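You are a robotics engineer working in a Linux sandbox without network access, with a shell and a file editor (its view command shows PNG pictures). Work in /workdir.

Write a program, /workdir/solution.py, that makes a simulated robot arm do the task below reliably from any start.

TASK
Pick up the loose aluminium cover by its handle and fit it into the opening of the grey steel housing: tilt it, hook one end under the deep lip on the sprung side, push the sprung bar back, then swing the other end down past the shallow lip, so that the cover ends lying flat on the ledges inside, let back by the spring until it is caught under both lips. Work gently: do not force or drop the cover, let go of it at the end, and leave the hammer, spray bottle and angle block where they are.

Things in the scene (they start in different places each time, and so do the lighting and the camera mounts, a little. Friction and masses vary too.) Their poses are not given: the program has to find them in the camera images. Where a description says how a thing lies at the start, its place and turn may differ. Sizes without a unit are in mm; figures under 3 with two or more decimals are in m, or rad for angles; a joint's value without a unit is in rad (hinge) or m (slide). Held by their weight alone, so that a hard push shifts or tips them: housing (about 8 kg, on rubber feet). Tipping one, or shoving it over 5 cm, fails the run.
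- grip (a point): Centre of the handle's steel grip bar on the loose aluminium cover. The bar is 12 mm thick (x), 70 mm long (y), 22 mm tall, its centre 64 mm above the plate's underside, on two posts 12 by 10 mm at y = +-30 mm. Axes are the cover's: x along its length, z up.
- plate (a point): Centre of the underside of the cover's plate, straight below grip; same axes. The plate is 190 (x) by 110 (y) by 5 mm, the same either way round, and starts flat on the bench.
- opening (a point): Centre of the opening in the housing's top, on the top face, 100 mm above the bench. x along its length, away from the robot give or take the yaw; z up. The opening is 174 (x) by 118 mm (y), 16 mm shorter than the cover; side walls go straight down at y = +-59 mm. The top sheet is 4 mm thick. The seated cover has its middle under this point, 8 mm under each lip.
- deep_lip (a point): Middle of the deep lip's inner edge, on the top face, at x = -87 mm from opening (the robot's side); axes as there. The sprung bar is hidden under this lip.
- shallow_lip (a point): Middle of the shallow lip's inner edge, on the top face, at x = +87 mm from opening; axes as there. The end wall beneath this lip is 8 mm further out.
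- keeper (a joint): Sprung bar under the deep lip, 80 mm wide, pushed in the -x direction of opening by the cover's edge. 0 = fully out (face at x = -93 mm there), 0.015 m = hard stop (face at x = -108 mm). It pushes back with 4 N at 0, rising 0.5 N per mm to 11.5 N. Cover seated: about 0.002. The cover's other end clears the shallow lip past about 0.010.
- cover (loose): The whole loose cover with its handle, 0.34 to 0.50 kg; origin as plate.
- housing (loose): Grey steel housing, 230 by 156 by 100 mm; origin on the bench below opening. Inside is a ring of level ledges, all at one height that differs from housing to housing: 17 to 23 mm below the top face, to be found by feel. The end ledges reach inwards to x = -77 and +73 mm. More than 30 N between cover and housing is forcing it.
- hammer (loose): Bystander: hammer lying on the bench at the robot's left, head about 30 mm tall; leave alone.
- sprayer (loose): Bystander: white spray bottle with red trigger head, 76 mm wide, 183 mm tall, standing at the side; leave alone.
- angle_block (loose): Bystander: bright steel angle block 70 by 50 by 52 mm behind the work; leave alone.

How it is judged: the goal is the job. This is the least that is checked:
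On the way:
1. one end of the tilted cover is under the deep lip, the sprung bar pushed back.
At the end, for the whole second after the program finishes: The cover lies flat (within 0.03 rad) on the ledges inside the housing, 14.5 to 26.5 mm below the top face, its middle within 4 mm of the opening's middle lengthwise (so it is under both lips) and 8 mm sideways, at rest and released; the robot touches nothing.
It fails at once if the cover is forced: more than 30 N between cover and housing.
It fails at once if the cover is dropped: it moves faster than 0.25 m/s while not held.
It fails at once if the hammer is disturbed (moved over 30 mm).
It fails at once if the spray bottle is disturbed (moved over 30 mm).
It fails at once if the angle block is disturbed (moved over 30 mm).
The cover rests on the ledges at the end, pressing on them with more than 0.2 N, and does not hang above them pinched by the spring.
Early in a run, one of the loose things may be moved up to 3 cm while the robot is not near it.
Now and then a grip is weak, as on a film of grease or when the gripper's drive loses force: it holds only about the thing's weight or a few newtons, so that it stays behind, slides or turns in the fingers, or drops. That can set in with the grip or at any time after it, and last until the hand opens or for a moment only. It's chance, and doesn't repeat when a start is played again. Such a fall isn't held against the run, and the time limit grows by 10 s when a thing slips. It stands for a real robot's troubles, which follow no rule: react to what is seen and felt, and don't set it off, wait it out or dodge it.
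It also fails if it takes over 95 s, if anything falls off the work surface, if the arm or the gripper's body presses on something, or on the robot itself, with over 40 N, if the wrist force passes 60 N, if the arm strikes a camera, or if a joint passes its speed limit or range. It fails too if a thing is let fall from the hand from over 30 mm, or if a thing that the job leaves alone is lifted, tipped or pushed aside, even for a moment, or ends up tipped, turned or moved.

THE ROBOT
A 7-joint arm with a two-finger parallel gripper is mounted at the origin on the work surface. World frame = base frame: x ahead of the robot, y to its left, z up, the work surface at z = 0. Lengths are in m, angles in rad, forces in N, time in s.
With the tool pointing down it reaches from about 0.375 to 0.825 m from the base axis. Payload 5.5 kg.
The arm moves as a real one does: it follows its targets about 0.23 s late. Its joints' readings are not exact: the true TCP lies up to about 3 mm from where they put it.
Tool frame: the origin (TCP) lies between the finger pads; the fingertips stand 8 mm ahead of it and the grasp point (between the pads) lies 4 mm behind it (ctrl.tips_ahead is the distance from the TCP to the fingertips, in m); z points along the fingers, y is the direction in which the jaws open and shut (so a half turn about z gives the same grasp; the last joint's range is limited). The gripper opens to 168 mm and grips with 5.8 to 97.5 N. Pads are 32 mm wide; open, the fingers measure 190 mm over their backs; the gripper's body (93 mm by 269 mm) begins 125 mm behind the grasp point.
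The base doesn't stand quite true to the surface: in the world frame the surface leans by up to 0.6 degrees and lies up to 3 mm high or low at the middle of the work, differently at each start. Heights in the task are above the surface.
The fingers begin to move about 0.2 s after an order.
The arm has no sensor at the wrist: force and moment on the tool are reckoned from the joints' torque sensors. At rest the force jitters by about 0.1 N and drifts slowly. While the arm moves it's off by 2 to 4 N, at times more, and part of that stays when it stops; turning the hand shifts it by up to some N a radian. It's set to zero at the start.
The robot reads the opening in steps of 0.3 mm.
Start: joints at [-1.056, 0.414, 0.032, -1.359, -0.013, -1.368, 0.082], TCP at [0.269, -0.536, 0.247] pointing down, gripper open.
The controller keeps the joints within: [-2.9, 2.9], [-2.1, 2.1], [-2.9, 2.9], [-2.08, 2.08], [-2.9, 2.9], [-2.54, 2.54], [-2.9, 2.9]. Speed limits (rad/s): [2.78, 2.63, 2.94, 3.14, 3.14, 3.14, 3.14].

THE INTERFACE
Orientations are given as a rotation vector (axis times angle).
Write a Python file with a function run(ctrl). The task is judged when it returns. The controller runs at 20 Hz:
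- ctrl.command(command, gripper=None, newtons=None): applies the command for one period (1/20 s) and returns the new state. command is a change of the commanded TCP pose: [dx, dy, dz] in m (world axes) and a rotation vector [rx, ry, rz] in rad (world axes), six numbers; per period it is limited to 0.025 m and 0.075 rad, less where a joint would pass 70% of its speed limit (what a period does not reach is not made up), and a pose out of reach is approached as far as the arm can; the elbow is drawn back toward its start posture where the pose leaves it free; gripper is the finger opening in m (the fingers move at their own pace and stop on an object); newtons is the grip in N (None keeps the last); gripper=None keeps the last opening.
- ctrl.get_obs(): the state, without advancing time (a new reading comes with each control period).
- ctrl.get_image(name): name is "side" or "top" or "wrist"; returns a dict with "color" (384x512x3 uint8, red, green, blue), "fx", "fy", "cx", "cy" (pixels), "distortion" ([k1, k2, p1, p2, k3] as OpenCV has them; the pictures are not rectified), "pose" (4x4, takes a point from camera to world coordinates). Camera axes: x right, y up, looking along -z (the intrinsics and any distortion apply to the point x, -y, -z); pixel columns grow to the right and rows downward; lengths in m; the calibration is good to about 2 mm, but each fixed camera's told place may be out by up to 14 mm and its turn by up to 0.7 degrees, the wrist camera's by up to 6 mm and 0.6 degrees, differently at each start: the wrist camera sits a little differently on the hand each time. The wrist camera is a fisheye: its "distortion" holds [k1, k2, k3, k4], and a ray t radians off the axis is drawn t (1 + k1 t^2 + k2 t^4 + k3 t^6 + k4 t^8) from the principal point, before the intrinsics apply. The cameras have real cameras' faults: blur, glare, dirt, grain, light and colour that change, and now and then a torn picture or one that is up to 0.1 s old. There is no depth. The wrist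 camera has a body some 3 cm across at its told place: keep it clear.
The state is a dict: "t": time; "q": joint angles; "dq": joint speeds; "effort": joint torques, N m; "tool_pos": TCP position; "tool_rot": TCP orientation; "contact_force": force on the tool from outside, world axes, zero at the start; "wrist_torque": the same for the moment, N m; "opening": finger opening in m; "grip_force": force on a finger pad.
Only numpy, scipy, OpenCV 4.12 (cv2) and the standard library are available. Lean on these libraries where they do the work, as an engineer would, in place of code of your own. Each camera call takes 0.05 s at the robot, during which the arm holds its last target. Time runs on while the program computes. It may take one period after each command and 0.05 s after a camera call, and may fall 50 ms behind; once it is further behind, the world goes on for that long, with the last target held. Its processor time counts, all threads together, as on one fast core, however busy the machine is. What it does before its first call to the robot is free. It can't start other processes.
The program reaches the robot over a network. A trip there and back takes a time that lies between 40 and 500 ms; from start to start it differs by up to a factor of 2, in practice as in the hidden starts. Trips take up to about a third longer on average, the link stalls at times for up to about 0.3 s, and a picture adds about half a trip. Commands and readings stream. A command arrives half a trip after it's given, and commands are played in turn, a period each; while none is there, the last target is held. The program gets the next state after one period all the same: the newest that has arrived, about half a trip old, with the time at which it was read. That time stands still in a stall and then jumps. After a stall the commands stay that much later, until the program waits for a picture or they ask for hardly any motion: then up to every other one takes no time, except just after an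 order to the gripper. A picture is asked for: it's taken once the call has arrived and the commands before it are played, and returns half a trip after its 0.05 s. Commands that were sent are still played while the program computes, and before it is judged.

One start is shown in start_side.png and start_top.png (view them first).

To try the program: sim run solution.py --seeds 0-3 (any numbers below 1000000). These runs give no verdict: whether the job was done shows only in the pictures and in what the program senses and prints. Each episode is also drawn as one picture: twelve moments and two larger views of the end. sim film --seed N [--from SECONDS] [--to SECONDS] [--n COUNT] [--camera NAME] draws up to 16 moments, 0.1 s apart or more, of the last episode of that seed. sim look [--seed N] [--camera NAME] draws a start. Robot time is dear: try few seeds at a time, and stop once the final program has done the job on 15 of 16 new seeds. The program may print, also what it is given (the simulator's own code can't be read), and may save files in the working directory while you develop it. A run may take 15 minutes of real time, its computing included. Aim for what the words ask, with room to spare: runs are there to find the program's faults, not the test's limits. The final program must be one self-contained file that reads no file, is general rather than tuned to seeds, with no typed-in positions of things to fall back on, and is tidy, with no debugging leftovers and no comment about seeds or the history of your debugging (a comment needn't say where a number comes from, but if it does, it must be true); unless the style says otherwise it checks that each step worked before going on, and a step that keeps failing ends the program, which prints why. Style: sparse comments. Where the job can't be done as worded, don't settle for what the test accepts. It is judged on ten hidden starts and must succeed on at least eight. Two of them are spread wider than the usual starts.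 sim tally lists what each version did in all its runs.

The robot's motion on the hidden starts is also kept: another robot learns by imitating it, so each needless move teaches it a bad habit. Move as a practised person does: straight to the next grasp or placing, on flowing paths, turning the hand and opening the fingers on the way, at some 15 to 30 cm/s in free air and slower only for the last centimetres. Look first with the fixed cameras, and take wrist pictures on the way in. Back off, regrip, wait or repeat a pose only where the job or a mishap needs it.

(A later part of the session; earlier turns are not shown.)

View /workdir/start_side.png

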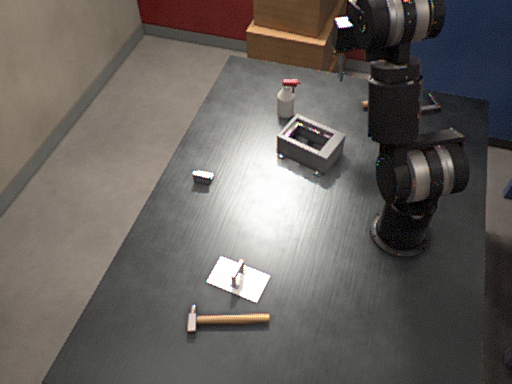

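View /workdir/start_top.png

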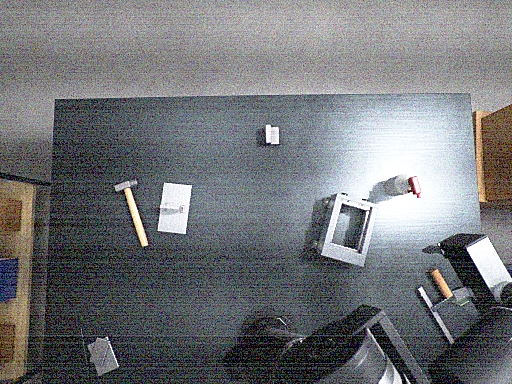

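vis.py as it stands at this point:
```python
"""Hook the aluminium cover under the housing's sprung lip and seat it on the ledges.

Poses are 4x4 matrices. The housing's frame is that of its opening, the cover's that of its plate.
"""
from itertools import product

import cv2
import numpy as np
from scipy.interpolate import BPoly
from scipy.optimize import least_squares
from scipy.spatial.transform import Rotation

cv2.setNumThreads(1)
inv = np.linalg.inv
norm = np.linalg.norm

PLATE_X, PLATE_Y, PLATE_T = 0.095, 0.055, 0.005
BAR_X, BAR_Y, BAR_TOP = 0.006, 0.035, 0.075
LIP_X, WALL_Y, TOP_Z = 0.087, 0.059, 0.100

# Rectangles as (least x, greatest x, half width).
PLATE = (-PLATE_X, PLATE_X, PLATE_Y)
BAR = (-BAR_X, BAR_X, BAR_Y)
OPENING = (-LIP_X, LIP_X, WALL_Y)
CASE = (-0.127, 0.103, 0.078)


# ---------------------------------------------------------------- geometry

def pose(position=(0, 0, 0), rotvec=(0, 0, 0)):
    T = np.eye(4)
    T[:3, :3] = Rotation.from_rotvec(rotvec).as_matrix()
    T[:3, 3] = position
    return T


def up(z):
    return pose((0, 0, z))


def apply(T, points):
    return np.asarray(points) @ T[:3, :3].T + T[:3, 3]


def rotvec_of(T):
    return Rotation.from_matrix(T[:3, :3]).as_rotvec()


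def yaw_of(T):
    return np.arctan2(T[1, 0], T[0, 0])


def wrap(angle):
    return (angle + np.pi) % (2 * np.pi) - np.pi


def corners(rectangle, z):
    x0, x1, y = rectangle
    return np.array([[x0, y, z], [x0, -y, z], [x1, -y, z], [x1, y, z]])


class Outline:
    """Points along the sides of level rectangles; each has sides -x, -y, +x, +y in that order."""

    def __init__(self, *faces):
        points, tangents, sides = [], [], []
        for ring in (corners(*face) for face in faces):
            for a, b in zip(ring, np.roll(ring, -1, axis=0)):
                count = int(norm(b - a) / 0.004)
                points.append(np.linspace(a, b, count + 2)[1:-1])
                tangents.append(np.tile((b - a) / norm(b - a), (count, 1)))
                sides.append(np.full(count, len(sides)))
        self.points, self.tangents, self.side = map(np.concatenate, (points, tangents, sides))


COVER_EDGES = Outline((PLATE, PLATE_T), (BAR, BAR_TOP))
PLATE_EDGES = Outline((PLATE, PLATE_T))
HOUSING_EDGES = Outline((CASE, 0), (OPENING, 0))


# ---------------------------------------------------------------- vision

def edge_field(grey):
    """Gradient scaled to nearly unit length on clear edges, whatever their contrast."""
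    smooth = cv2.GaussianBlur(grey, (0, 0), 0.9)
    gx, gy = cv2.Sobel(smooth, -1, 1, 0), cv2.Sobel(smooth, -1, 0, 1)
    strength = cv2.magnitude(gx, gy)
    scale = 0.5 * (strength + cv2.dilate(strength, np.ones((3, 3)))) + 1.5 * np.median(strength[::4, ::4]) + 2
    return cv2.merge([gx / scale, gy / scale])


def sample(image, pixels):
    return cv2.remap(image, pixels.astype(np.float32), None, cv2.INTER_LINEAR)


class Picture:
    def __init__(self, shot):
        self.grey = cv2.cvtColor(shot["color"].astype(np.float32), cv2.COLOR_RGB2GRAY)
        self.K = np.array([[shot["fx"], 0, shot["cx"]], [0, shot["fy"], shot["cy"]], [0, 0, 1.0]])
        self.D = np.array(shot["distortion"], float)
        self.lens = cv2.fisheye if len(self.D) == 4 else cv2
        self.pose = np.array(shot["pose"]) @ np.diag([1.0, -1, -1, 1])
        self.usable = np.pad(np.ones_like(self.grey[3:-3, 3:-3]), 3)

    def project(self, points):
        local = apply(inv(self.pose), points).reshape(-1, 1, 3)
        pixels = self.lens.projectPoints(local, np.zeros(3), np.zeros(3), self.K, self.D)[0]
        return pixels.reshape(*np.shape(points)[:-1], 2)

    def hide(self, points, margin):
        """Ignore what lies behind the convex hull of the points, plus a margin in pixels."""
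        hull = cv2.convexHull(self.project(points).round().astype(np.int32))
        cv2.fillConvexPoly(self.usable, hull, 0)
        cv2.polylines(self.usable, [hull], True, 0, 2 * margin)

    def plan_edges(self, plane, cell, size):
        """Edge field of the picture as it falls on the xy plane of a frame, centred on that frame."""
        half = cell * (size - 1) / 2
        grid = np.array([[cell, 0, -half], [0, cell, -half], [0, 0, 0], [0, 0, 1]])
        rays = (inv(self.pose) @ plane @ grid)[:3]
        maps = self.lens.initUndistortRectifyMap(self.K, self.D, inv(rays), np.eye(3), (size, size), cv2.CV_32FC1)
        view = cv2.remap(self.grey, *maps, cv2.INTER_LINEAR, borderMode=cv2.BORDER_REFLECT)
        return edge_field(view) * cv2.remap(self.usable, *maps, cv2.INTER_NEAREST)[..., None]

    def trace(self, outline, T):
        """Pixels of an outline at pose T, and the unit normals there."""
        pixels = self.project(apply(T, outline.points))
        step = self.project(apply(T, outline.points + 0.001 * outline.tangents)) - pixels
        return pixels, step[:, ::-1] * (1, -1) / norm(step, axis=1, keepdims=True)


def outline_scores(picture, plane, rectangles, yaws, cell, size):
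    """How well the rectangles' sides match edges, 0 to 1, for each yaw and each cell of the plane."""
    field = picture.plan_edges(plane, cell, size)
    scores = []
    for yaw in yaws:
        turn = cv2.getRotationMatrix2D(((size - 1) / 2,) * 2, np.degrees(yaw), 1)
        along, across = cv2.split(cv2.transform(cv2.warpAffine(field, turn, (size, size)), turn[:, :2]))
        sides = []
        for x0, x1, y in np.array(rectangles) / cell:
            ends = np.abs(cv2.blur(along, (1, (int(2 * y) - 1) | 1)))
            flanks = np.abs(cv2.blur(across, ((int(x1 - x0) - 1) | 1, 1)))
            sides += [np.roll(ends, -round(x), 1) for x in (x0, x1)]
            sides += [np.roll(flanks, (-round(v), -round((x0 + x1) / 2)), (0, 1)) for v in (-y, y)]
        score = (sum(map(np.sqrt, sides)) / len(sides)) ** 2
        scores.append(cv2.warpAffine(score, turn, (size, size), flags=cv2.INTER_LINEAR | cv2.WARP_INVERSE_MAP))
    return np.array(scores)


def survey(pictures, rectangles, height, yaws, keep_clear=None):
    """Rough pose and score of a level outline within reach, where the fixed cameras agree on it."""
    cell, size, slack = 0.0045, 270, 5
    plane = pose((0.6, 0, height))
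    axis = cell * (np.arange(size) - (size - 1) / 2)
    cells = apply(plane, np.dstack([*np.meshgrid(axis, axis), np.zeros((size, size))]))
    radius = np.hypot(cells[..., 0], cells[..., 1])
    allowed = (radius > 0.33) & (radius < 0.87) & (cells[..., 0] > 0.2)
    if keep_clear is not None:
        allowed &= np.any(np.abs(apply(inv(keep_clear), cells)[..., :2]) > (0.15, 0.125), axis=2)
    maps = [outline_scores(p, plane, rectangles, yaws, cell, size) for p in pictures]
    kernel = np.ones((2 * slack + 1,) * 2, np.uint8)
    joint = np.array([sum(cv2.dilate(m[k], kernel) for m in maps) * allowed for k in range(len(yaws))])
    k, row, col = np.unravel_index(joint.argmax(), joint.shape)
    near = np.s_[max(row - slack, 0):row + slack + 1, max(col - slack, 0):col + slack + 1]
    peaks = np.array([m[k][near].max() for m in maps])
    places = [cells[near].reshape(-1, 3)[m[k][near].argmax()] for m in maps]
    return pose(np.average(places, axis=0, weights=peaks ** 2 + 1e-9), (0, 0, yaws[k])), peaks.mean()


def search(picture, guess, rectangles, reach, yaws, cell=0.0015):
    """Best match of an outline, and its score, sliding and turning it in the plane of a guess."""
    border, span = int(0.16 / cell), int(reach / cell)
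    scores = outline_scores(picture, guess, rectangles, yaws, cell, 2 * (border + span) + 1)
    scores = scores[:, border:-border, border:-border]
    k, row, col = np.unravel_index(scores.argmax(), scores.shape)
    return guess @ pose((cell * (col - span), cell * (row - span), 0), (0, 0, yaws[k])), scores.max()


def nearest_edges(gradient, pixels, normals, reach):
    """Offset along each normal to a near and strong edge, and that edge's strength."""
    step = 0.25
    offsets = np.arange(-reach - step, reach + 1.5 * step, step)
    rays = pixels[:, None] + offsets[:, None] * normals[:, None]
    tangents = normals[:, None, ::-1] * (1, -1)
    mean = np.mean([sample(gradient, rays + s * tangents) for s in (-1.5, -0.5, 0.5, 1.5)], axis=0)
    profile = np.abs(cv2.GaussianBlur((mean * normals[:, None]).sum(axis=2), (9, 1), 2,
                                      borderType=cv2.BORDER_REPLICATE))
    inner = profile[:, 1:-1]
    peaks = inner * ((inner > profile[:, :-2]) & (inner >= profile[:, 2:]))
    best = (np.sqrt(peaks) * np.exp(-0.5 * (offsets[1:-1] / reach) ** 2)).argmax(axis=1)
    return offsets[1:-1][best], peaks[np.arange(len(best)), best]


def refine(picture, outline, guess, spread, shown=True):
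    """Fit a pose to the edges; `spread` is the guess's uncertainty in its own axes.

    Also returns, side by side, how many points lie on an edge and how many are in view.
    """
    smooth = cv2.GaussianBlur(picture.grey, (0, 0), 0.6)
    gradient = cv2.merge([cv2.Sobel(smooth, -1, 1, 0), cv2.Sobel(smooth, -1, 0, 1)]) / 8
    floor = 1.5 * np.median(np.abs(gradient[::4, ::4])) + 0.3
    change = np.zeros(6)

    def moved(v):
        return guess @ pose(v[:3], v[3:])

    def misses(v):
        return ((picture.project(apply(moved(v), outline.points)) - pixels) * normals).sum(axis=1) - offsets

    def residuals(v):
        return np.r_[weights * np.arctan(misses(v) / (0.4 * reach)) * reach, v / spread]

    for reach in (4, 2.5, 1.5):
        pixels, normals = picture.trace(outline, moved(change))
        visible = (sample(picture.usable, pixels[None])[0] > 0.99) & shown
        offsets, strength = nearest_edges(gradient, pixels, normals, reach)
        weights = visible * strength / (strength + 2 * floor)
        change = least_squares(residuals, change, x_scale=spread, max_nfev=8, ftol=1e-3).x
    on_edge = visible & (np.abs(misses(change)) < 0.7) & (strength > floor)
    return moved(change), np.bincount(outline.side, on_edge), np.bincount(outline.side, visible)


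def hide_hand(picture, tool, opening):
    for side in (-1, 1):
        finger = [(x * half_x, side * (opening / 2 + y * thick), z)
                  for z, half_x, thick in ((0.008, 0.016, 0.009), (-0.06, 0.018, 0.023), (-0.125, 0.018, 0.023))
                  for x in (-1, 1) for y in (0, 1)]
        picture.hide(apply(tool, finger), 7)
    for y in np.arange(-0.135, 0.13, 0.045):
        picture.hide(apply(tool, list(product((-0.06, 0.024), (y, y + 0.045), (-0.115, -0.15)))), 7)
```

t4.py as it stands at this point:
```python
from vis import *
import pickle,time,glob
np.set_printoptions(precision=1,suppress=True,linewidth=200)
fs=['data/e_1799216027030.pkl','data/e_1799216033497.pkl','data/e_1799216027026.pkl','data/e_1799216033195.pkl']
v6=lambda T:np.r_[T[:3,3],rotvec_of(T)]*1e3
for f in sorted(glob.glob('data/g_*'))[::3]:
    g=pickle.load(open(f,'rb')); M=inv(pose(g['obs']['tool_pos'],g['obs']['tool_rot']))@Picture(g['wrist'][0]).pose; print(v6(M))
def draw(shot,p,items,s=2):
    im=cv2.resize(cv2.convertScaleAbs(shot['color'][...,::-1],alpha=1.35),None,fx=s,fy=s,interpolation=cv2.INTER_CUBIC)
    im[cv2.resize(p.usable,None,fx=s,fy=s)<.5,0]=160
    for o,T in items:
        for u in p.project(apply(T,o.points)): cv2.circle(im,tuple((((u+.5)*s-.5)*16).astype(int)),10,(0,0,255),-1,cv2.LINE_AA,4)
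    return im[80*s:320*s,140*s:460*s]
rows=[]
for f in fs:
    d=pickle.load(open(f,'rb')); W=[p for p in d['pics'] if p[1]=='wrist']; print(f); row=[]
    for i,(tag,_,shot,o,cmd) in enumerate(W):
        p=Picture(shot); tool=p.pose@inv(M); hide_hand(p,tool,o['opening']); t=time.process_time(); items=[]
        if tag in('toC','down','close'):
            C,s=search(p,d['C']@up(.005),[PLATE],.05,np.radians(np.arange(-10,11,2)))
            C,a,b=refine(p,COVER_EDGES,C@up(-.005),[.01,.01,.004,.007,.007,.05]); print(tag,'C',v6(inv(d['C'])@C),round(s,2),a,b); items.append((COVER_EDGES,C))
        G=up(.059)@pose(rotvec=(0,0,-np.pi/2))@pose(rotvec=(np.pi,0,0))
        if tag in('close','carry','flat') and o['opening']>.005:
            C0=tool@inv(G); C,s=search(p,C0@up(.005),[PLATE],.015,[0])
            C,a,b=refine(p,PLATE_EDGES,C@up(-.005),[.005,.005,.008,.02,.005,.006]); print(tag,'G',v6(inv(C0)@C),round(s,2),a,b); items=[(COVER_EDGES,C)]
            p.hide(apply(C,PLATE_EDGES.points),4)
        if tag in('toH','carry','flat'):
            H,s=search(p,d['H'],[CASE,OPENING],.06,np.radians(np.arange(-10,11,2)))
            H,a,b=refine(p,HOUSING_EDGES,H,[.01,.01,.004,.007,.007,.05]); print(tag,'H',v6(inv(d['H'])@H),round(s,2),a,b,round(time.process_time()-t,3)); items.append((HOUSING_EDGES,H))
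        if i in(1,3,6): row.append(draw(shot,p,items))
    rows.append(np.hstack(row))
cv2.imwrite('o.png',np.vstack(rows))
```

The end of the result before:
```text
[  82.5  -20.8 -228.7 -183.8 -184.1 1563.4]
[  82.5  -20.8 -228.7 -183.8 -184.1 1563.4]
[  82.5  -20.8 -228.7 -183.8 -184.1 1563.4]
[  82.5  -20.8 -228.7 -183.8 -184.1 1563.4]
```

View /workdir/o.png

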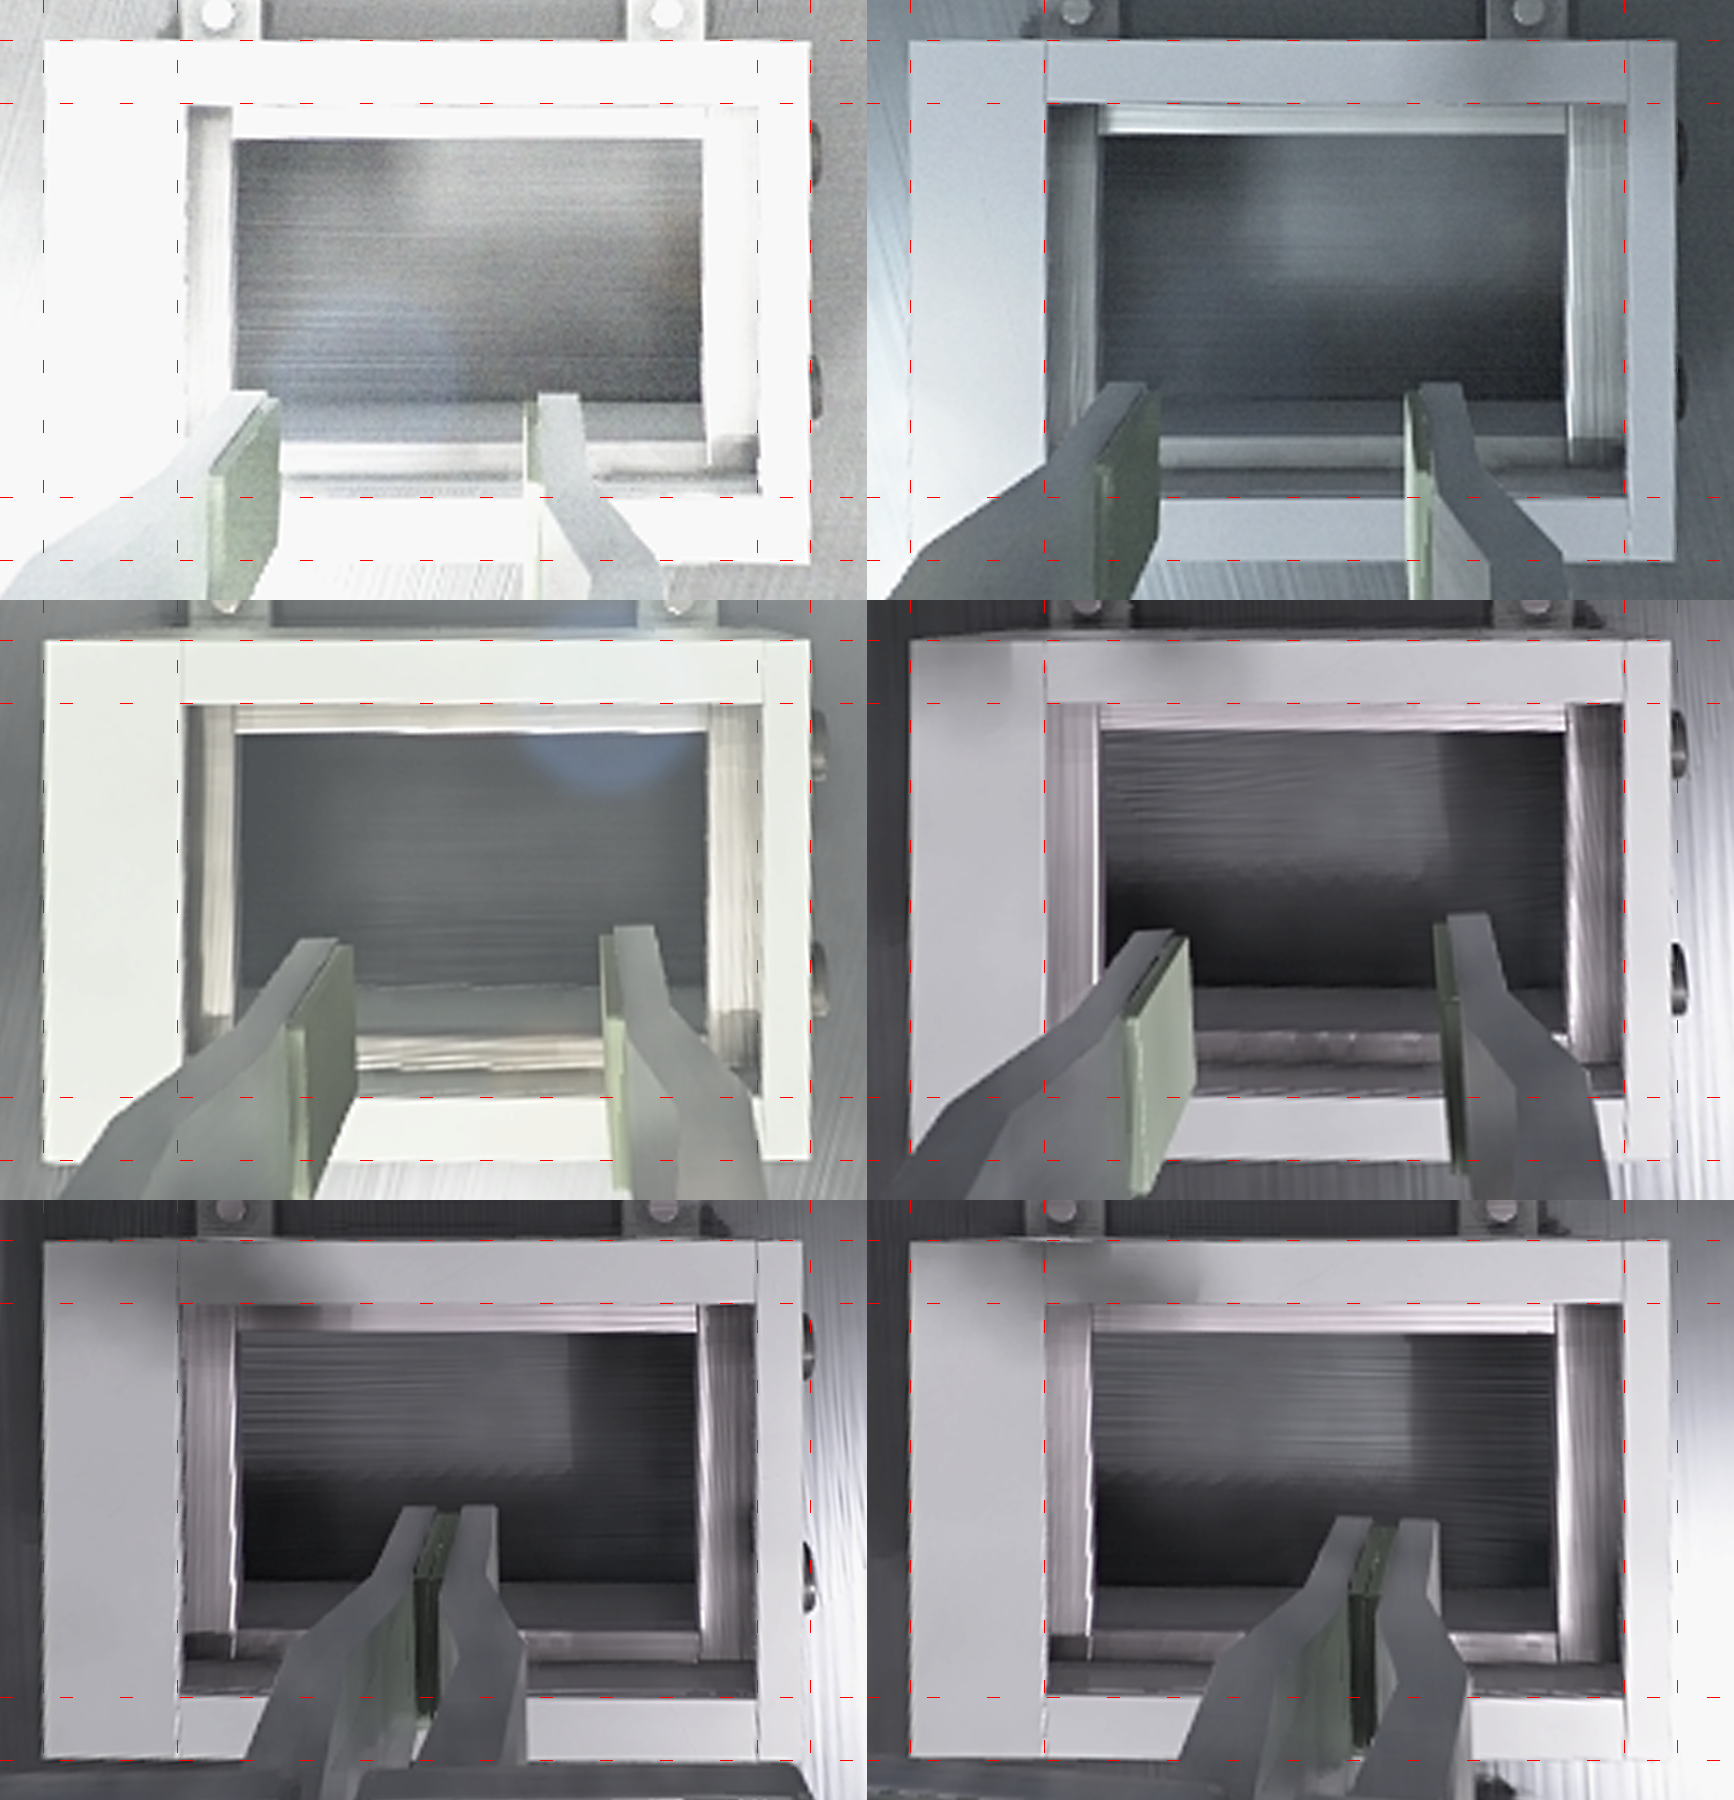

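```bash
cd /workdir; python3 - <<'E'
s=open('vis.py').read()
s=s.replace("CASE = (-0.127, 0.103, 0.078)\n",'''CASE = (-0.129, 0.101, 0.078)

TCP_HEIGHT = 0.054                      # above the plate's underside, when gripping
JAWS_OPEN = 0.042
FIRM, LIGHT = 60.0, 10.0                # a light grip slides before the cover is forced
TRAVEL_SPEED, FEEL_SPEED = 0.28, 0.004
TILT = 0.18
# Stations of the cover's low edge along the housing.
HOVER_X, ENTRY_X, PUSHED_X, RELEASE_X = -0.062, -0.081, -0.1056, -0.0962
ATTEMPTS = 5


class Setback(Exception):
    """A step went wrong; the cover is out of the hand and can be picked up again."""


class Failure(Exception):
    """The job cannot go on."""
''')
s=s.replace('def edge_field(grey):\n    """Gradient scaled to nearly unit length on clear edges, whatever their contrast."""','def edge_field(grey, faint):\n    """Gradient scaled to nearly unit length on edges well above the noise and above `faint`."""')
s=s.replace("np.median(strength[::4, ::4]) + 2","np.median(strength[::4, ::4]) + faint")
s=s.replace("def __init__(self, shot):\n","def __init__(self, shot, faint):\n        self.faint = faint\n").replace("edge_field(view)","edge_field(view, self.faint)")
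a=s.index("def search("); b=s.index("def nearest_edges")
s=s[:a]+'''def search(picture, planes, rectangles, reach, yaws, cell=0.0015):
    """Best match of an outline, sliding and turning it in each of the planes."""
    border, span = int(0.155 / cell), int(reach / cell)
    scores = np.array([outline_scores(picture, plane, rectangles, yaws, cell, 2 * (border + span) + 1)
                       for plane in planes])[..., border:-border, border:-border]
    i, k, row, col = np.unravel_index(scores.argmax(), scores.shape)
    return planes[i] @ pose((cell * (col - span), cell * (row - span), 0), (0, 0, yaws[k]))


'''+s[b:]
s=s.replace('''def corners(''','''def fan(limit, step):
    return np.radians(np.arange(-limit, limit + step / 2, step))


def edge_at(x, z, tilt, y=0.0):
    """Pose of the cover in the housing's frame, given by the lower edge of its -x end."""
    return pose((x, y, z), (0, -tilt, 0)) @ pose((PLATE_X, 0, 0))


def low_edge(cover):
    return apply(cover, (-PLATE_X, 0, 0))


def tilt_of(cover):
    return np.arcsin(cover[2, 0])


def corners(''')
s=s[:s.index("def hide_hand")]
s+='''def hide_hand(picture, tool, opening):
    for side in (-1, 1):
        finger = [(x * 0.016, side * (opening / 2 + y * thickness), z)
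                  for z, thickness in ((0.008, 0.008), (-0.07, 0.019), (-0.125, 0.019))
                  for x in (-1, 1) for y in (0, 1)]
        picture.hide(apply(tool, finger), 7)
    for y in np.arange(-0.135, 0.13, 0.045):
        picture.hide(apply(tool, list(product((-0.06, 0.016), (y, y + 0.045), (-0.11, -0.15)))), 7)


def well_seen(on_edge, sides):
    """True if each group of sides has at least its number of points on an edge."""
    return all(on_edge[list(group)].sum() >= least for group, least in sides.items())


def find_lying_cover(picture, guess, reach, yaws, cell=0.002, lean=0.005):
    planes = [guess @ up(PLATE_T)]
    rough = search(picture, planes, [PLATE], reach, yaws, cell) @ up(-PLATE_T)
    cover, on_edge, _ = refine(picture, COVER_EDGES, rough, (0.01, 0.01, 0.004, lean, lean, 0.05))
    return cover if well_seen(on_edge, {(0, 2): 22, (1, 3): 25, (0, 1, 2, 3): 65}) else None


def find_held_cover(picture, expected):
    """The cover may have slid or turned between the pads, but stays square to them."""
    for rolls, drops, needed in (([0], (-0.004, 0.002, 0.008), 85),
                                 (fan(18, 6), (0, 0.008, 0.016, 0.024), 65)):
        planes = [expected @ pose((0, 0, PLATE_T - drop), (roll, 0, 0)) for roll in rolls for drop in drops]
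        rough = search(picture, planes, [PLATE], 0.012 if len(rolls) == 1 else 0.026, [0]) @ up(-PLATE_T)
        spread = (0.005, 0.005, 0.008, 0.012 if len(rolls) == 1 else 0.06, 0.004, 0.006)
        cover, on_edge, _ = refine(picture, PLATE_EDGES, rough, spread)
        centred = abs((inv(expected) @ cover)[0, 3]) < 0.011
        if centred and well_seen(on_edge, {(0,): 8, (2,): 8, (1, 3): 20, (0, 1, 2, 3): needed}):
            return cover
    return None


def find_housing(picture, guess, reach):
    rough = search(picture, [guess], [CASE, OPENING], reach, fan(12, 2), 0.002)
    rough = search(picture, [rough @ up(z) for z in (-0.005, 0, 0.005)], [CASE, OPENING], 0.02, fan(1, 1))
    housing, on_edge, _ = refine(picture, HOUSING_EDGES, rough, (0.01, 0.01, 0.004, 0.004, 0.004, 0.05))
    seen = well_seen(on_edge, {(0, 4): 12, (2, 6): 5, (1, 3, 5, 7): 40})
    return housing if seen else None


def uncovered(cover):
    """Which edge points of a cover, posed in the housing's frame, are not under the top sheet."""
    x, y, z = apply(cover, COVER_EDGES.points).T
    return (z > 0) | (z < -0.05) | ((np.abs(x) < LIP_X) & (np.abs(y) < WALL_Y))


def is_seated(cover):
    x, y, z = cover[:3, 3]
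    return abs(x) < 0.004 and abs(y) < 0.008 and -0.027 < z < -0.014 and abs(tilt_of(cover)) < 0.03


def is_hooked(cover):
    """True if the cover lies square in the opening with its low end down inside."""
    x, y, z = low_edge(cover)
    return -0.11 < x < -0.075 and abs(y) < 0.01 and -0.03 < z < -0.01 and abs(yaw_of(cover)) < 0.12


def find_cover_at_housing(picture, housing, anywhere):
    """The resting pose that best explains the edges seen, counting the housing's edges it would hide."""
    field = edge_field(picture.grey, picture.faint)

    def evidence(outline, T):
        pixels, normals = picture.trace(outline, T)
        across = np.abs((sample(field, pixels[None])[0] * normals).sum(axis=1))
        return pixels, (across - 0.15) * sample(picture.usable, pixels[None])[0]

    rim, rim_evidence = evidence(HOUSING_EDGES, housing)

    def score(cover):
        pixels, own = evidence(COVER_EDGES, housing @ cover)
        shown = uncovered(cover)
        silhouette = np.zeros(picture.grey.shape, np.uint8)
        plate = shown & (COVER_EDGES.side < 4)
        cv2.fillConvexPoly(silhouette, cv2.convexHull(pixels[plate].round().astype(np.int32)), 1)
        hidden = (sample(silhouette, rim[None])[0] > 0) | (cdist(rim, pixels[plate]).min(axis=1) < 3)
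        return own[shown].sum() - rim_evidence[hidden].sum()

    def polish(cover, lean):
        spread = (0.002, 0.002, 0.002, lean, lean, 0.02)
        fitted = refine(picture, COVER_EDGES, housing @ cover, spread, uncovered(cover))[0]
        return inv(housing) @ fitted

    grid = list(product((-0.018, -0.022), np.linspace(-0.004, 0.004, 7)))
    families = [[edge_at(-PLATE_X, z, 0, y) for z, y in grid],
                [edge_at(x, z, -z / (LIP_X - x), y) for z, y in grid for x in (-0.095, -0.093, -0.091)]]
    if anywhere:
        families.append([edge_at(x, -0.02, 0.02 / (LIP_X - x), y)
                         for x in np.arange(-0.101, -0.04, 0.002) for y in np.linspace(-0.004, 0.004, 5)])
    candidates = [polish(max(family, key=score), 0.004) for family in families]
    if anywhere:
        slopes = [pose((end * LIP_X, 0, 0), (0, -end * tilt, 0)) @ pose((-end * 0.06, 0, 0))
                  for end in (-1, 1) for tilt in (0.12, 0.2)]
        for plane, reach, yaws in [(np.eye(4), 0.1, fan(42, 3))] + [(s, 0.045, fan(18, 3)) for s in slopes]:
            rough = search(picture, [housing @ plane @ up(PLATE_T)], [PLATE], reach, yaws, 0.002)
            candidates.append(polish(inv(housing) @ rough @ up(-PLATE_T), 0.03))
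    best = max(candidates, key=score)
    return housing @ best if score(best) > 8 else None


# ---------------------------------------------------------------- motion

class Arm:
    def __init__(self, ctrl):
        self.ctrl = ctrl
        self.state = ctrl.get_obs()
        self.target = self.tool
        self.last_move = np.zeros(6)
        self.forces = [self.state["contact_force"]]
        self.order = {}
        self.mount = inv(self.tool) @ Picture(ctrl.get_image("wrist"), 0).pose

    @property
    def tool(self):
        return pose(self.state["tool_pos"], self.state["tool_rot"])

    def force(self, count=2, skip=0):
        return np.mean(self.forces[-count - skip:][:count], axis=0)

    def grip(self, opening, newtons):
        """The order goes out with the next step."""
        self.order = {"gripper": opening, "newtons": newtons}

    def step(self, target):
        self.last_move = np.r_[target[:3, 3] - self.target[:3, 3], rotvec_of(target @ inv(self.target))]
        self.state = self.ctrl.command(self.last_move, **self.order)
        self.forces.append(self.state["contact_force"])
        self.target, self.order = target, {}

    def hold(self, seconds, until=lambda: False):
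        for _ in range(round(seconds * RATE)):
            self.step(self.target)
            if until():
                return True
        return False

    def lag(self):
        return norm(self.tool[:3, 3] - self.target[:3, 3])

    def glide(self, goal, speed, via=(), ramp=0.5, pivot=(0, 0, 0), until=lambda: False):
        """Move the tool's `pivot` point along a Bezier curve; True if `until` cut the move short."""
        start = self.target
        turn = rotvec_of(goal @ inv(start))
        knots = np.array([apply(start, pivot), *via, apply(goal, pivot)])
        curve = BPoly(knots[:, None], [0, 1])(np.linspace(0, 1, 200))
        arc = np.r_[0, np.cumsum(norm(np.diff(curve, axis=0), axis=1) + 1e-9)]
        cruise = max(arc[-1], TURN_RADIUS * norm(turn)) / speed
        ramp = min(ramp, np.sqrt(ramp * cruise)) + 1e-6
        count = int(np.ceil((cruise + ramp) * RATE))
        times = (np.arange(count) + 0.5) / RATE
        pace = np.sin(np.pi / 2 * np.minimum(np.minimum(times, times[::-1]) / ramp, 1)) ** 2
        for share in np.cumsum(pace) / pace.sum():
            target = pose(rotvec=share * turn) @ start
            target[:3, 3] += [np.interp(share * arc[-1], arc, axis) for axis in curve.T] - apply(target, pivot)
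            self.step(target)
            if until():
                return True
        return False

    def brake(self):
        move = self.last_move
        for share in (0.7, 0.4, 0.15):
            target = pose(rotvec=share * move[3:]) @ self.target
            target[:3, 3] = self.target[:3, 3] + share * move[:3]
            self.step(target)

    def look(self, settle):
        """Wrist picture with the hand masked out, and the tool's pose when it was taken."""
        self.hold(settle)
        picture = Picture(self.ctrl.get_image("wrist"), 30)
        self.state = self.ctrl.get_obs()
        tool = picture.pose @ inv(self.mount)
        hide_hand(picture, tool, self.state["opening"])
        return picture, tool

    def overview(self):
        return [Picture(self.ctrl.get_image(name), 2) for name in ("top", "side")]


# ---------------------------------------------------------------- the job

class Job:
    def __init__(self, ctrl):
        self.arm = Arm(ctrl)
        self.housing = None
        self.grasp = None       # the tool in the cover's frame, as planned
        self.held = None        # the same, as measured
        self.hanging = None     # force reading with the cover hanging free

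    def run(self):
        cover = self.approach(self.survey_scene())
        for _ in range(ATTEMPTS):
            try:
                self.pick_up(cover)
                self.insert()
                felt_seated = True
            except Setback as setback:
                print(f"Setback: {setback}.")
                felt_seated = False
            self.withdraw()
            cover = self.inspect(felt_seated)
            if cover is None:
                print("The cover is seated by feel; the picture was too poor to confirm it.")
                return
            if is_seated(inv(self.housing) @ cover):
                print("The cover is seated.")
                return
        raise Failure(f"the cover is not seated after {ATTEMPTS} attempts")

    # Sensing

    def lost(self):
        return self.arm.state["opening"] < BAR_X

    def weak(self):
        return self.arm.state["grip_force"] < FIRM / 2

    def load(self):
        """Force of the housing on the held cover, in the housing's axes."""
        return self.housing[:3, :3].T @ (self.arm.force() - self.hanging)

    def cover_now(self):
        return inv(self.housing) @ self.arm.tool @ inv(self.held)

    def require_held(self):
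        if self.lost():
            raise Setback("the cover slipped out of the fingers")

    def survey_scene(self):
        for _ in range(3):
            pictures = self.arm.overview()
            if self.housing is None:
                housing, score = survey(pictures, [CASE, OPENING], TOP_Z, fan(60, 4))
                if score < 0.4:
                    continue
                self.housing = housing
            cover, score = survey(pictures, [PLATE], PLATE_T, fan(88, 4), self.housing)
            if score > 0.5:
                return cover @ up(-PLATE_T)
        raise Failure("the fixed cameras do not show the " + ("housing" if self.housing is None else "cover lying flat"))

    def measure_grip(self, with_housing):
        """One wrist picture gives both poses, so the camera's mounting error cancels between them."""
        for _ in range(4):
            picture, tool = self.arm.look(0.3)
            self.require_held()
            cover = find_held_cover(picture, tool @ inv(self.grasp))
            housing = self.housing
            if cover is not None and with_housing:
                picture.hide(apply(cover, PLATE_EDGES.points), 3)
                housing = find_housing(picture, self.housing, 0.06)
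            if cover is not None and housing is not None:
                # The jaws centre the bar, so an offset across it is the camera's error.
                offset = (self.grasp @ inv(tool) @ cover)[0, 3]
                correction = pose(-offset * cover[:3, 0])
                self.held = inv(correction @ cover) @ tool
                if with_housing:
                    self.housing = correction @ housing
                self.hanging = self.arm.state["contact_force"]
                return
            away_from_camera = -self.arm.target[:3, 0]
            self.arm.glide(pose(0.012 * away_from_camera + (0, 0, 0.012)) @ self.arm.target, 0.1)
        raise Failure("the wrist camera does not show the held cover and the housing clearly")

    def inspect(self, felt_seated):
        """Where the cover lies now; None if it felt seated and the picture shows nothing to the contrary."""
        picture, tool = self.arm.look(0.2)
        if norm(tool[:2, 3] - self.housing[:2, 3]) < 0.2:
            housing = find_housing(picture, self.housing, 0.02 if felt_seated else 0.06)
            if housing is not None:
                self.housing = housing
                cover = find_cover_at_housing(picture, housing, not felt_seated)
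                if cover is not None:
                    return cover
        if felt_seated:
            return None
        cover = find_lying_cover(picture, pose((*tool[:2, 3], 0)), 0.12, fan(88.5, 3), 0.003)
        return self.approach(self.survey_scene()) if cover is None else cover

    # Fetching

    def plan_grasp(self, cover):
        """Choose the cover's leading end and the hand's way round for the least turning within reach."""
        if abs(wrap(yaw_of(cover) - yaw_of(self.housing))) > np.pi / 2:
            cover = cover @ pose(rotvec=(0, 0, np.pi))
        tool, roll = self.arm.tool, self.arm.state["q"][6]

        def cost(grasp):
            first = wrap(yaw_of(cover @ grasp) - yaw_of(tool))
            second = first + wrap(yaw_of(self.housing) - yaw_of(cover))
            rolls = [roll - turn + np.arctan2(T[1, 3], T[0, 3]) - np.arctan2(tool[1, 3], tool[0, 3])
                     for turn, T in ((first, cover), (second, self.housing))]
            return abs(first) + 100 * max(np.abs(rolls).max() - 2.7, 0)

        self.grasp = min((pose((0, 0, TCP_HEIGHT), (0, 0, way * np.pi / 2)) @ pose(rotvec=(np.pi, 0, 0))
                          for way in (-1, 1)), key=cost)
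        return cover

    def approach(self, rough):
        arm = self.arm
        rough = self.plan_grasp(rough)
        goal = up(0.08) @ rough @ self.grasp
        start, end = arm.target[:3, 3], goal[:3, 3]
        height = max(start[2], end[2])
        middle = (start[:2] + end[:2]) / 2
        middle *= max(1, min(norm(start[:2]), 0.5) / norm(middle))
        arm.grip(JAWS_OPEN, LIGHT)
        arm.glide(goal, TRAVEL_SPEED, via=[(*middle, height), (*end[:2], height)])
        for _ in range(3):
            cover = find_lying_cover(arm.look(0.1)[0], rough, 0.065, fan(20, 2.5))
            if cover is not None:
                return cover
            arm.glide(arm.target @ pose((-0.025, 0, -0.025)), 0.15)
        raise Failure("the wrist camera does not show the cover")

    def pick_up(self, cover):
        arm = self.arm
        cover = self.plan_grasp(cover)
        goal = cover @ self.grasp
        above = apply(goal, (0, 0, -0.05))
        before = arm.state["contact_force"]
        if arm.glide(goal, 0.16, via=[above, above], until=lambda: arm.force()[2] - before[2] > 15):
            raise Setback("the fingers met something on the way down")
        arm.grip(0, LIGHT)
        arm.hold(2.5, lambda: self.lost() or (arm.state["opening"] < 0.0145 and arm.state["grip_force"] > 1))
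        if not BAR_X < arm.state["opening"] < 0.018:
            raise Setback("the fingers did not close on the handle")
        self.held = self.grasp
        self.carry(cover)
        self.measure_grip(with_housing=True)

    def carry(self, cover):
        arm = self.arm
        arm.grip(0, FIRM)
        ordered, firm = arm.state["t"], False
        resting = inv(self.housing) @ cover
        # Hovering a little to one side shows the camera more of the opening.
        hover = self.housing @ edge_at(HOVER_X, 0.028, TILT, -0.012 * self.grasp[1, 0]) @ self.grasp
        if is_hooked(resting):
            x, y, z = low_edge(resting)
            clear = self.housing @ edge_at(max(x, -0.075), z + 0.005, tilt_of(resting) + 0.02, y) @ self.grasp
            arm.glide(clear, 0.04, ramp=0.2)
        start = arm.target[:3, 3]
        on_bench = cover[2, 3] < TOP_Z / 2
        corner = (*start[:2], max(hover[2, 3] + 0.01 * on_bench, start[2] + 0.02))

        def failing():
            nonlocal firm
            firm = firm or not self.weak() or arm.state["t"] > ordered + 1.0
            can_return = on_bench and norm(arm.target[:2, 3] - start[:2]) < 0.04
            return self.lost() or (firm and self.weak() and can_return)

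        if arm.glide(hover, TRAVEL_SPEED if on_bench else 0.1, via=[corner, corner], ramp=0.6, until=failing):
            arm.brake()
            self.require_held()
            self.put_back(cover)
            raise Setback("the grip lost its force")

    def put_back(self, cover):
        arm = self.arm
        goal = up(0.03) @ cover @ self.grasp
        arm.glide(goal, 0.15, via=[(*goal[:2, 3], arm.target[2, 3])], until=self.lost)
        self.measure_grip(with_housing=False)
        arm.glide(up(0.003) @ cover @ self.held, 0.04, ramp=0.3)
        self.let_go(0.008)

    def withdraw(self):
        arm = self.arm
        arm.grip(JAWS_OPEN, LIGHT)
        over_housing = norm(arm.target[:2, 3] - self.housing[:2, 3]) < 0.2
        rise = TCP_HEIGHT + 0.065 + TOP_Z * over_housing - arm.target[2, 3]
        if rise > 0:
            arm.glide(up(rise) @ arm.target, 0.18)
        if arm.state["opening"] < JAWS_OPEN - 0.003:
            arm.hold(1.5, lambda: arm.state["opening"] > JAWS_OPEN - 0.003)

    # Fitting

    def move_edge(self, x, z, tilt, speed, via=(), ramp=0.3, until=lambda: False):
        goal = self.housing @ edge_at(x, z, tilt) @ self.held
        stopped = self.arm.glide(goal, speed, [apply(self.housing, p) for p in via], ramp,
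                                 low_edge(inv(self.held)), lambda: self.lost() or until())
        self.require_held()
        return stopped

    def insert(self):
        ledge = self.feel_for_ledge()
        slid = self.held[2, 3] - TCP_HEIGHT > 0.016
        if self.weak() or slid:
            self.rest_on_lip(ledge, "the grip is too poor to push the bar back")
        x = PUSHED_X
        for _ in range(3):
            x = self.push_bar(x, ledge)
            if self.swing_down(x, ledge):
                break
            print("The far end caught on the shallow lip; pushing further.")
            self.move_edge(x, ledge, TILT, 0.05)
            x -= 0.0015
        else:
            self.rest_on_lip(ledge, "the far end does not clear the shallow lip")
        self.move_edge(RELEASE_X, ledge, 0.004, 0.02)
        self.let_go(0.0035)

    def feel_for_ledge(self):
        """Lower the low end onto the ledge; returns the height at which it just skims it."""
        arm = self.arm

        def touching():
            return arm.force()[2] - arm.force(8, skip=6)[2] > 2.5 or self.load()[2] > 5

        blocked = self.move_edge(ENTRY_X + 0.002, -0.0125, TILT, 0.06, via=[(ENTRY_X + 0.005, 0, 0.016)] * 2,
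                                 ramp=0.4, until=lambda: self.load()[2] > 9)
        found = blocked or self.move_edge(ENTRY_X - 0.002, -0.029, TILT, FEEL_SPEED, ramp=0,
                                          until=lambda: arm.lag() < 0.005 and touching() or self.load()[2] > 9)
        depth = low_edge(self.cover_now())[2]
        if not found:
            self.rest_on_lip(depth, "no ledge was felt")
        if depth > -0.0125:
            self.rest_on_lip(depth, "the cover touched above the ledges")
        return depth + 0.0005

    def push_bar(self, x, ledge):
        arm = self.arm

        def jammed():
            return self.load()[0] > 18

        if not self.move_edge(x, ledge, TILT, 0.022, ramp=0.4, until=jammed):
            arm.hold(0.8, lambda: arm.lag() < 0.0015 or jammed())
        reached = low_edge(self.cover_now())[0]
        if self.weak():
            self.rest_on_lip(ledge, "the grip lost its force")
        if jammed() and reached > -0.1:
            self.rest_on_lip(ledge, "the cover jammed under the deep lip")
        if self.load()[0] < 3.5:
            self.rest_on_lip(ledge, "the sprung bar was not felt")
        if jammed():
            x = reached + 0.002
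            self.move_edge(x, ledge, TILT, 0.02)
        return x

    def swing_down(self, x, ledge):
        before = self.load()[2]

        def resisted():
            return self.load()[2] - before > 7

        def past_lip():
            return tilt_of(self.cover_now()) < 0.03

        if not self.move_edge(x, ledge, 0.008, 0.025, until=resisted):
            self.arm.hold(1.0, lambda: past_lip() or resisted())
        return past_lip() and self.arm.state["opening"] < 0.0128

    def rest_on_lip(self, ledge, reason):
        """Ease off the spring and lay the cover on the ledge and the shallow lip, to grip it afresh."""
        x = ENTRY_X - 0.002
        self.move_edge(x, ledge, TILT, 0.03)
        self.move_edge(x, ledge, max(-ledge, 0) / (LIP_X - x) + 0.01, 0.025)
        self.let_go(0.008)
        raise Setback(reason)

    def let_go(self, travel):
        """Press the cover lightly onto what lies beneath it, then open the fingers."""
        arm = self.arm

        def borne():
            return self.load()[2] > 8

        arm.grip(0, LIGHT)
        if not arm.glide(up(-travel) @ arm.target, FEEL_SPEED, ramp=0, until=borne):
            arm.hold(0.3, borne)
        arm.grip(JAWS_OPEN, LIGHT)
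        if not arm.hold(2.0, lambda: arm.state["opening"] > 0.017):
            raise Failure("the fingers do not open")


def run(ctrl):
    try:
        Job(ctrl).run()
    except Failure as failure:
        print(f"Stopped: {failure}.")
'''
s=s.replace("ATTEMPTS = 5\n","ATTEMPTS = 5\nRATE = 20\nTURN_RADIUS = 0.22                      # a turn takes as long as its arc at this radius\n")
s=s.replace("from scipy.spatial.transform","from scipy.spatial.distance import cdist\nfrom scipy.spatial.transform")
open('solution.py','w').write(s)
E
cat > harness.py <<'E'


import pickle, time as _time
_D=dict(log=[],pics=[],ev=[]); _tag=['']; _J=[None]
np.set_printoptions(precision=1,suppress=True,linewidth=200)
_v6=lambda T:np.r_[T[:3,3],rotvec_of(T)]*1e3
def _fault(tag,n,kw,job): return kw
class _C:
    def __init__(s,c): s.c=c; s.n=0; s.tag=''
    def get_obs(s): return s.c.get_obs()
    def get_image(s,n):
        im=s.c.get_image(n); j=_J[0]; _D['pics'].append(dict(tag=_tag[-1],name=n,shot=im,obs=s.c.get_obs(),housing=j and j.housing,grasp=j and j.grasp,fits=[])); return im
    def command(s,m,**kw):
        j=_J[0]; s.n=s.n+1 if s.tag==_tag[-1] else 0; s.tag=_tag[-1]
        o=s.c.command(m,**_fault(s.tag,s.n,kw,j)); _D['log'].append((_tag[-1],j.arm.target,o,j.housing,j.held,j.hanging)); return o
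def _wrap(name):
    f=getattr(Job,name)
    def g(self,*a,**k):
        _J[0]=self; _tag.append(name); r=None
        try:
            r=f(self,*a,**k); return r
        finally:
            _tag.pop(); t=self.arm.state['t']; x=''
            if name=='measure_grip' and self.held is not None: x='held %s H %s'%(_v6(self.grasp@inv(self.held)),_v6(self.housing))
            if name in('feel_for_ledge','push_bar','swing_down','let_go'): c=self.cover_now(); x='edge %s tilt %.3f load %s grip %.0f %.1f'%(low_edge(c)*1e3,tilt_of(c),self.load(),self.arm.state['grip_force'],self.arm.state['opening']*1e3)
            if name=='inspect' and r is not None: x=_v6(inv(self.housing)@r)
            if len(x): print('  %.1f %s %s'%(t,name,x))
    setattr(Job,name,g)
for _n in 'run survey_scene approach pick_up carry put_back measure_grip insert feel_for_ledge push_bar swing_down rest_on_lip let_go withdraw inspect'.split(): _wrap(_n)
_refine=refine
def refine(p,o,*a,**k):
    r=_refine(p,o,*a,**k); _D['pics'][-1]['fits'].append((apply(r[0],o.points),r[1])); return r
_run=run
def run(ctrl):
    try: _run(_C(ctrl))
    finally:
        pk={}
        for l in _D['log']:
            if l[5] is not None and l[0] not in('withdraw','inspect'): pk[l[0]]=max(pk.get(l[0],0),round(float(norm(l[2]['contact_force']-l[5]))))
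        f='data/r_%d.pkl'%(_time.time()*1e6); print('  peak',pk); print('FILE',f); pickle.dump(_D,open(f,'wb'))
E
cat > go.sh <<'E'
#!/bin/bash
# go.sh seeds [fault file]
cat solution.py harness.py $2 > dev.py; sim run dev.py --seeds $1 > last.txt; cat last.txt >> all.txt
awk '/^seed [0-9]+:/{s=$2; sub(":","",s)} /FILE/{system("mv "$2" data/s"s".pkl")}' last.txt; grep -v -E "FILE|printed:" last.txt | sed 's/(forces smoothed.*limit)//'
E
chmod +x go.sh; sed -i 's/from vis/from solution/; s/Picture(shot)/Picture(shot,30)/; s/\[0\]).pose/[0],0).pose/' t4.py
cat > t6.py <<'E'
exec(open('t4.py').read().split('rows=[]')[0])
for f in fs:
    d=pickle.load(open(f,'rb')); W=[p for p in d['pics'] if p[1]=='wrist']; print(f)
    for i,(tag,_,shot,o,cmd) in enumerate(W):
        p=Picture(shot,30); tool=p.pose@inv(M); hide_hand(p,tool,o['opening']); t=time.process_time()
        sh=lambda n,A,B:print(tag,n,None if B is None else v6(inv(A)@B),round(time.process_time()-t,2))
        if tag in('toC','down'): sh('C',d['C'],find_lying_cover(p,d['C'],.065,fan(20,2.5)))
        G=up(.059)@pose(rotvec=(0,0,-np.pi/2))@pose(rotvec=(np.pi,0,0))
        if tag in('close','carry','flat'):
            C=find_held_cover(p,tool@inv(G)); sh('G',tool@inv(G),C)
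            if C is not None:p.hide(apply(C,PLATE_EDGES.points),3)
        if tag in('toH','carry','flat'):
            H=find_housing(p,d['H'],.06); sh('H',d['H'],H)
            if tag=='toH': sh('in',H,find_cover_at_housing(p,H,True))
E
python3 t6.py
```

```text
[  82.5  -20.8 -228.7 -183.8 -184.1 1563.4]
[  82.5  -20.8 -228.7 -183.8 -184.1 1563.4]
[  82.5  -20.8 -228.7 -183.8 -184.1 1563.4]
[  82.5  -20.8 -228.7 -183.8 -184.1 1563.4]
data/e_1799216027030.pkl
toH H [ 1.2  0.8  1.3  5.2 -0.9 -2.5] 0.07
toH in [-28.8 -23.4   7.  -24.2   2.4  -1.7] 0.43
toH H [ 1.3  1.5  1.5  7.7 -0.6 -2.9] 0.07
toH in [ -0.   -1.1 -13.2   1.5   0.6 -13.9] 0.43
toC C [-0.9 -1.7  4.3  2.8  2.1  3.6] 0.04
toC C [-0.8 -1.6  3.8  2.6  2.6  3. ] 0.05
down C [ -1.9  -1.7   3.6   0.9 -12.3   2.7] 0.04
close G [-1.  -0.8  2.8 13.9 -0.8  3.7] 0.02
carry G [-0.8 -0.8  2.9 14.9 -1.7  3.6] 0.03
carry H [ 1.1  1.6 -0.   0.4 -0.6 -3.7] 0.09
flat G [-0.8 -1.1  3.4 11.5 -1.4  3.1] 0.03
flat H [  0.2 -10.3  -0.3  -1.   -1.2   5. ] 0.09
data/e_1799216033497.pkl
toH H [-0.1 -1.   0.8 15.9 -5.3 -5.6] 0.07
toH in [  -7.5    5.4  -13.7   -2.4 -104.9   -8. ] 0.43
toH H [-0.3 -0.9 -0.8  2.1 -1.2 -4.1] 0.08
toH in [  -7.     5.8  -15.9   -2.  -103.2   -6.9] 0.45
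toC C [  0.2   0.1  -2.    0.1   8.8 -19.8] 0.03
toC C [  0.2   0.3  -2.6   0.2   8.5 -19.8] 0.03
down C [ -0.1   0.4  -2.2  -9.4   5.3 -20.6] 0.04
close G [ 3.4  0.9 -0.6 -5.   2.4  1.2] 0.02
carry G [ 3.8  1.  -0.6 -1.4  2.2 -0.2] 0.03
carry H [-0.4 -1.2  0.1  2.6 -2.  -3.7] 0.09
flat G [ 3.9  0.8 -0.8 -0.7  0.8 -1.5] 0.02
flat H [ 0.1 -1.1 -2.9 -3.8 -2.2 -6. ] 0.08
data/e_1799216027026.pkl
toH H [-1.   1.4 -5.1  3.  -1.5 -1.5] 0.06
toH in [  -7.5    5.3  -10.     0.3 -105.2  -18.1] 0.4
toH H [-1.   1.3 -4.7  7.6 -4.5 -1.1] 0.06
toH in [ -2.8   8.5 -35.8  -4.   -0.3  -2.7] 0.39
toC C [ 0.3  0.2 -2.9  4.3 -1.8  0.7] 0.04
toC C [ 0.3  0.1 -2.9  6.5 -1.8  1.2] 0.03
down C [ 0.6  0.3 -2.9 -4.3 -1.6  0.2] 0.03
close G [-2.2  1.1 -3.2  2.   2.4 -4.8] 0.02
carry G [-2.1  1.  -2.7  7.4 -1.3 -4.5] 0.02
carry H [-0.4  1.3 -6.1  2.3 -0.7 -1.2] 0.09
flat G [-1.1  0.7 -1.6  2.7  2.4 -4.8] 0.03
flat H [-0.8  1.1 -5.2  3.2 -1.1 -1.5] 0.09
data/e_1799216033195.pkl
toH H [-0.2  2.2 -1.3  9.8 -9.6 19.4] 0.07
toH in [ -0.5   5.3 -18.    0.3  -0.1   2.3] 0.38
toH H [ -0.2   2.1  -1.1   9.3 -12.5  18.7] 0.06
toH in [ -0.5   6.4 -28.1  -4.2  -0.4   2.9] 0.38
toC C [ -0.1  -0.9  -2.9   1.4 -16.4  12.5] 0.03
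toC C [ -0.2  -0.5  -3.5  -0.4 -16.3  11.3] 0.03
down C [ -0.4  -0.6  -3.2  -2.3 -17.1  13.1] 0.03
close G [ 1.  -0.1 -3.8  7.3 -4.2  0.7] 0.02
carry G [  7.5 -20.1  -4.9 -10.3  -0.1  18.7] 0.16
carry H None 0.22
flat G [  8.6   5.1 -14.6  -9.7  -4.5  19.3] 0.02
flat H [-0.3  1.7 -2.4  0.6 -0.5 20.5] 0.08
```

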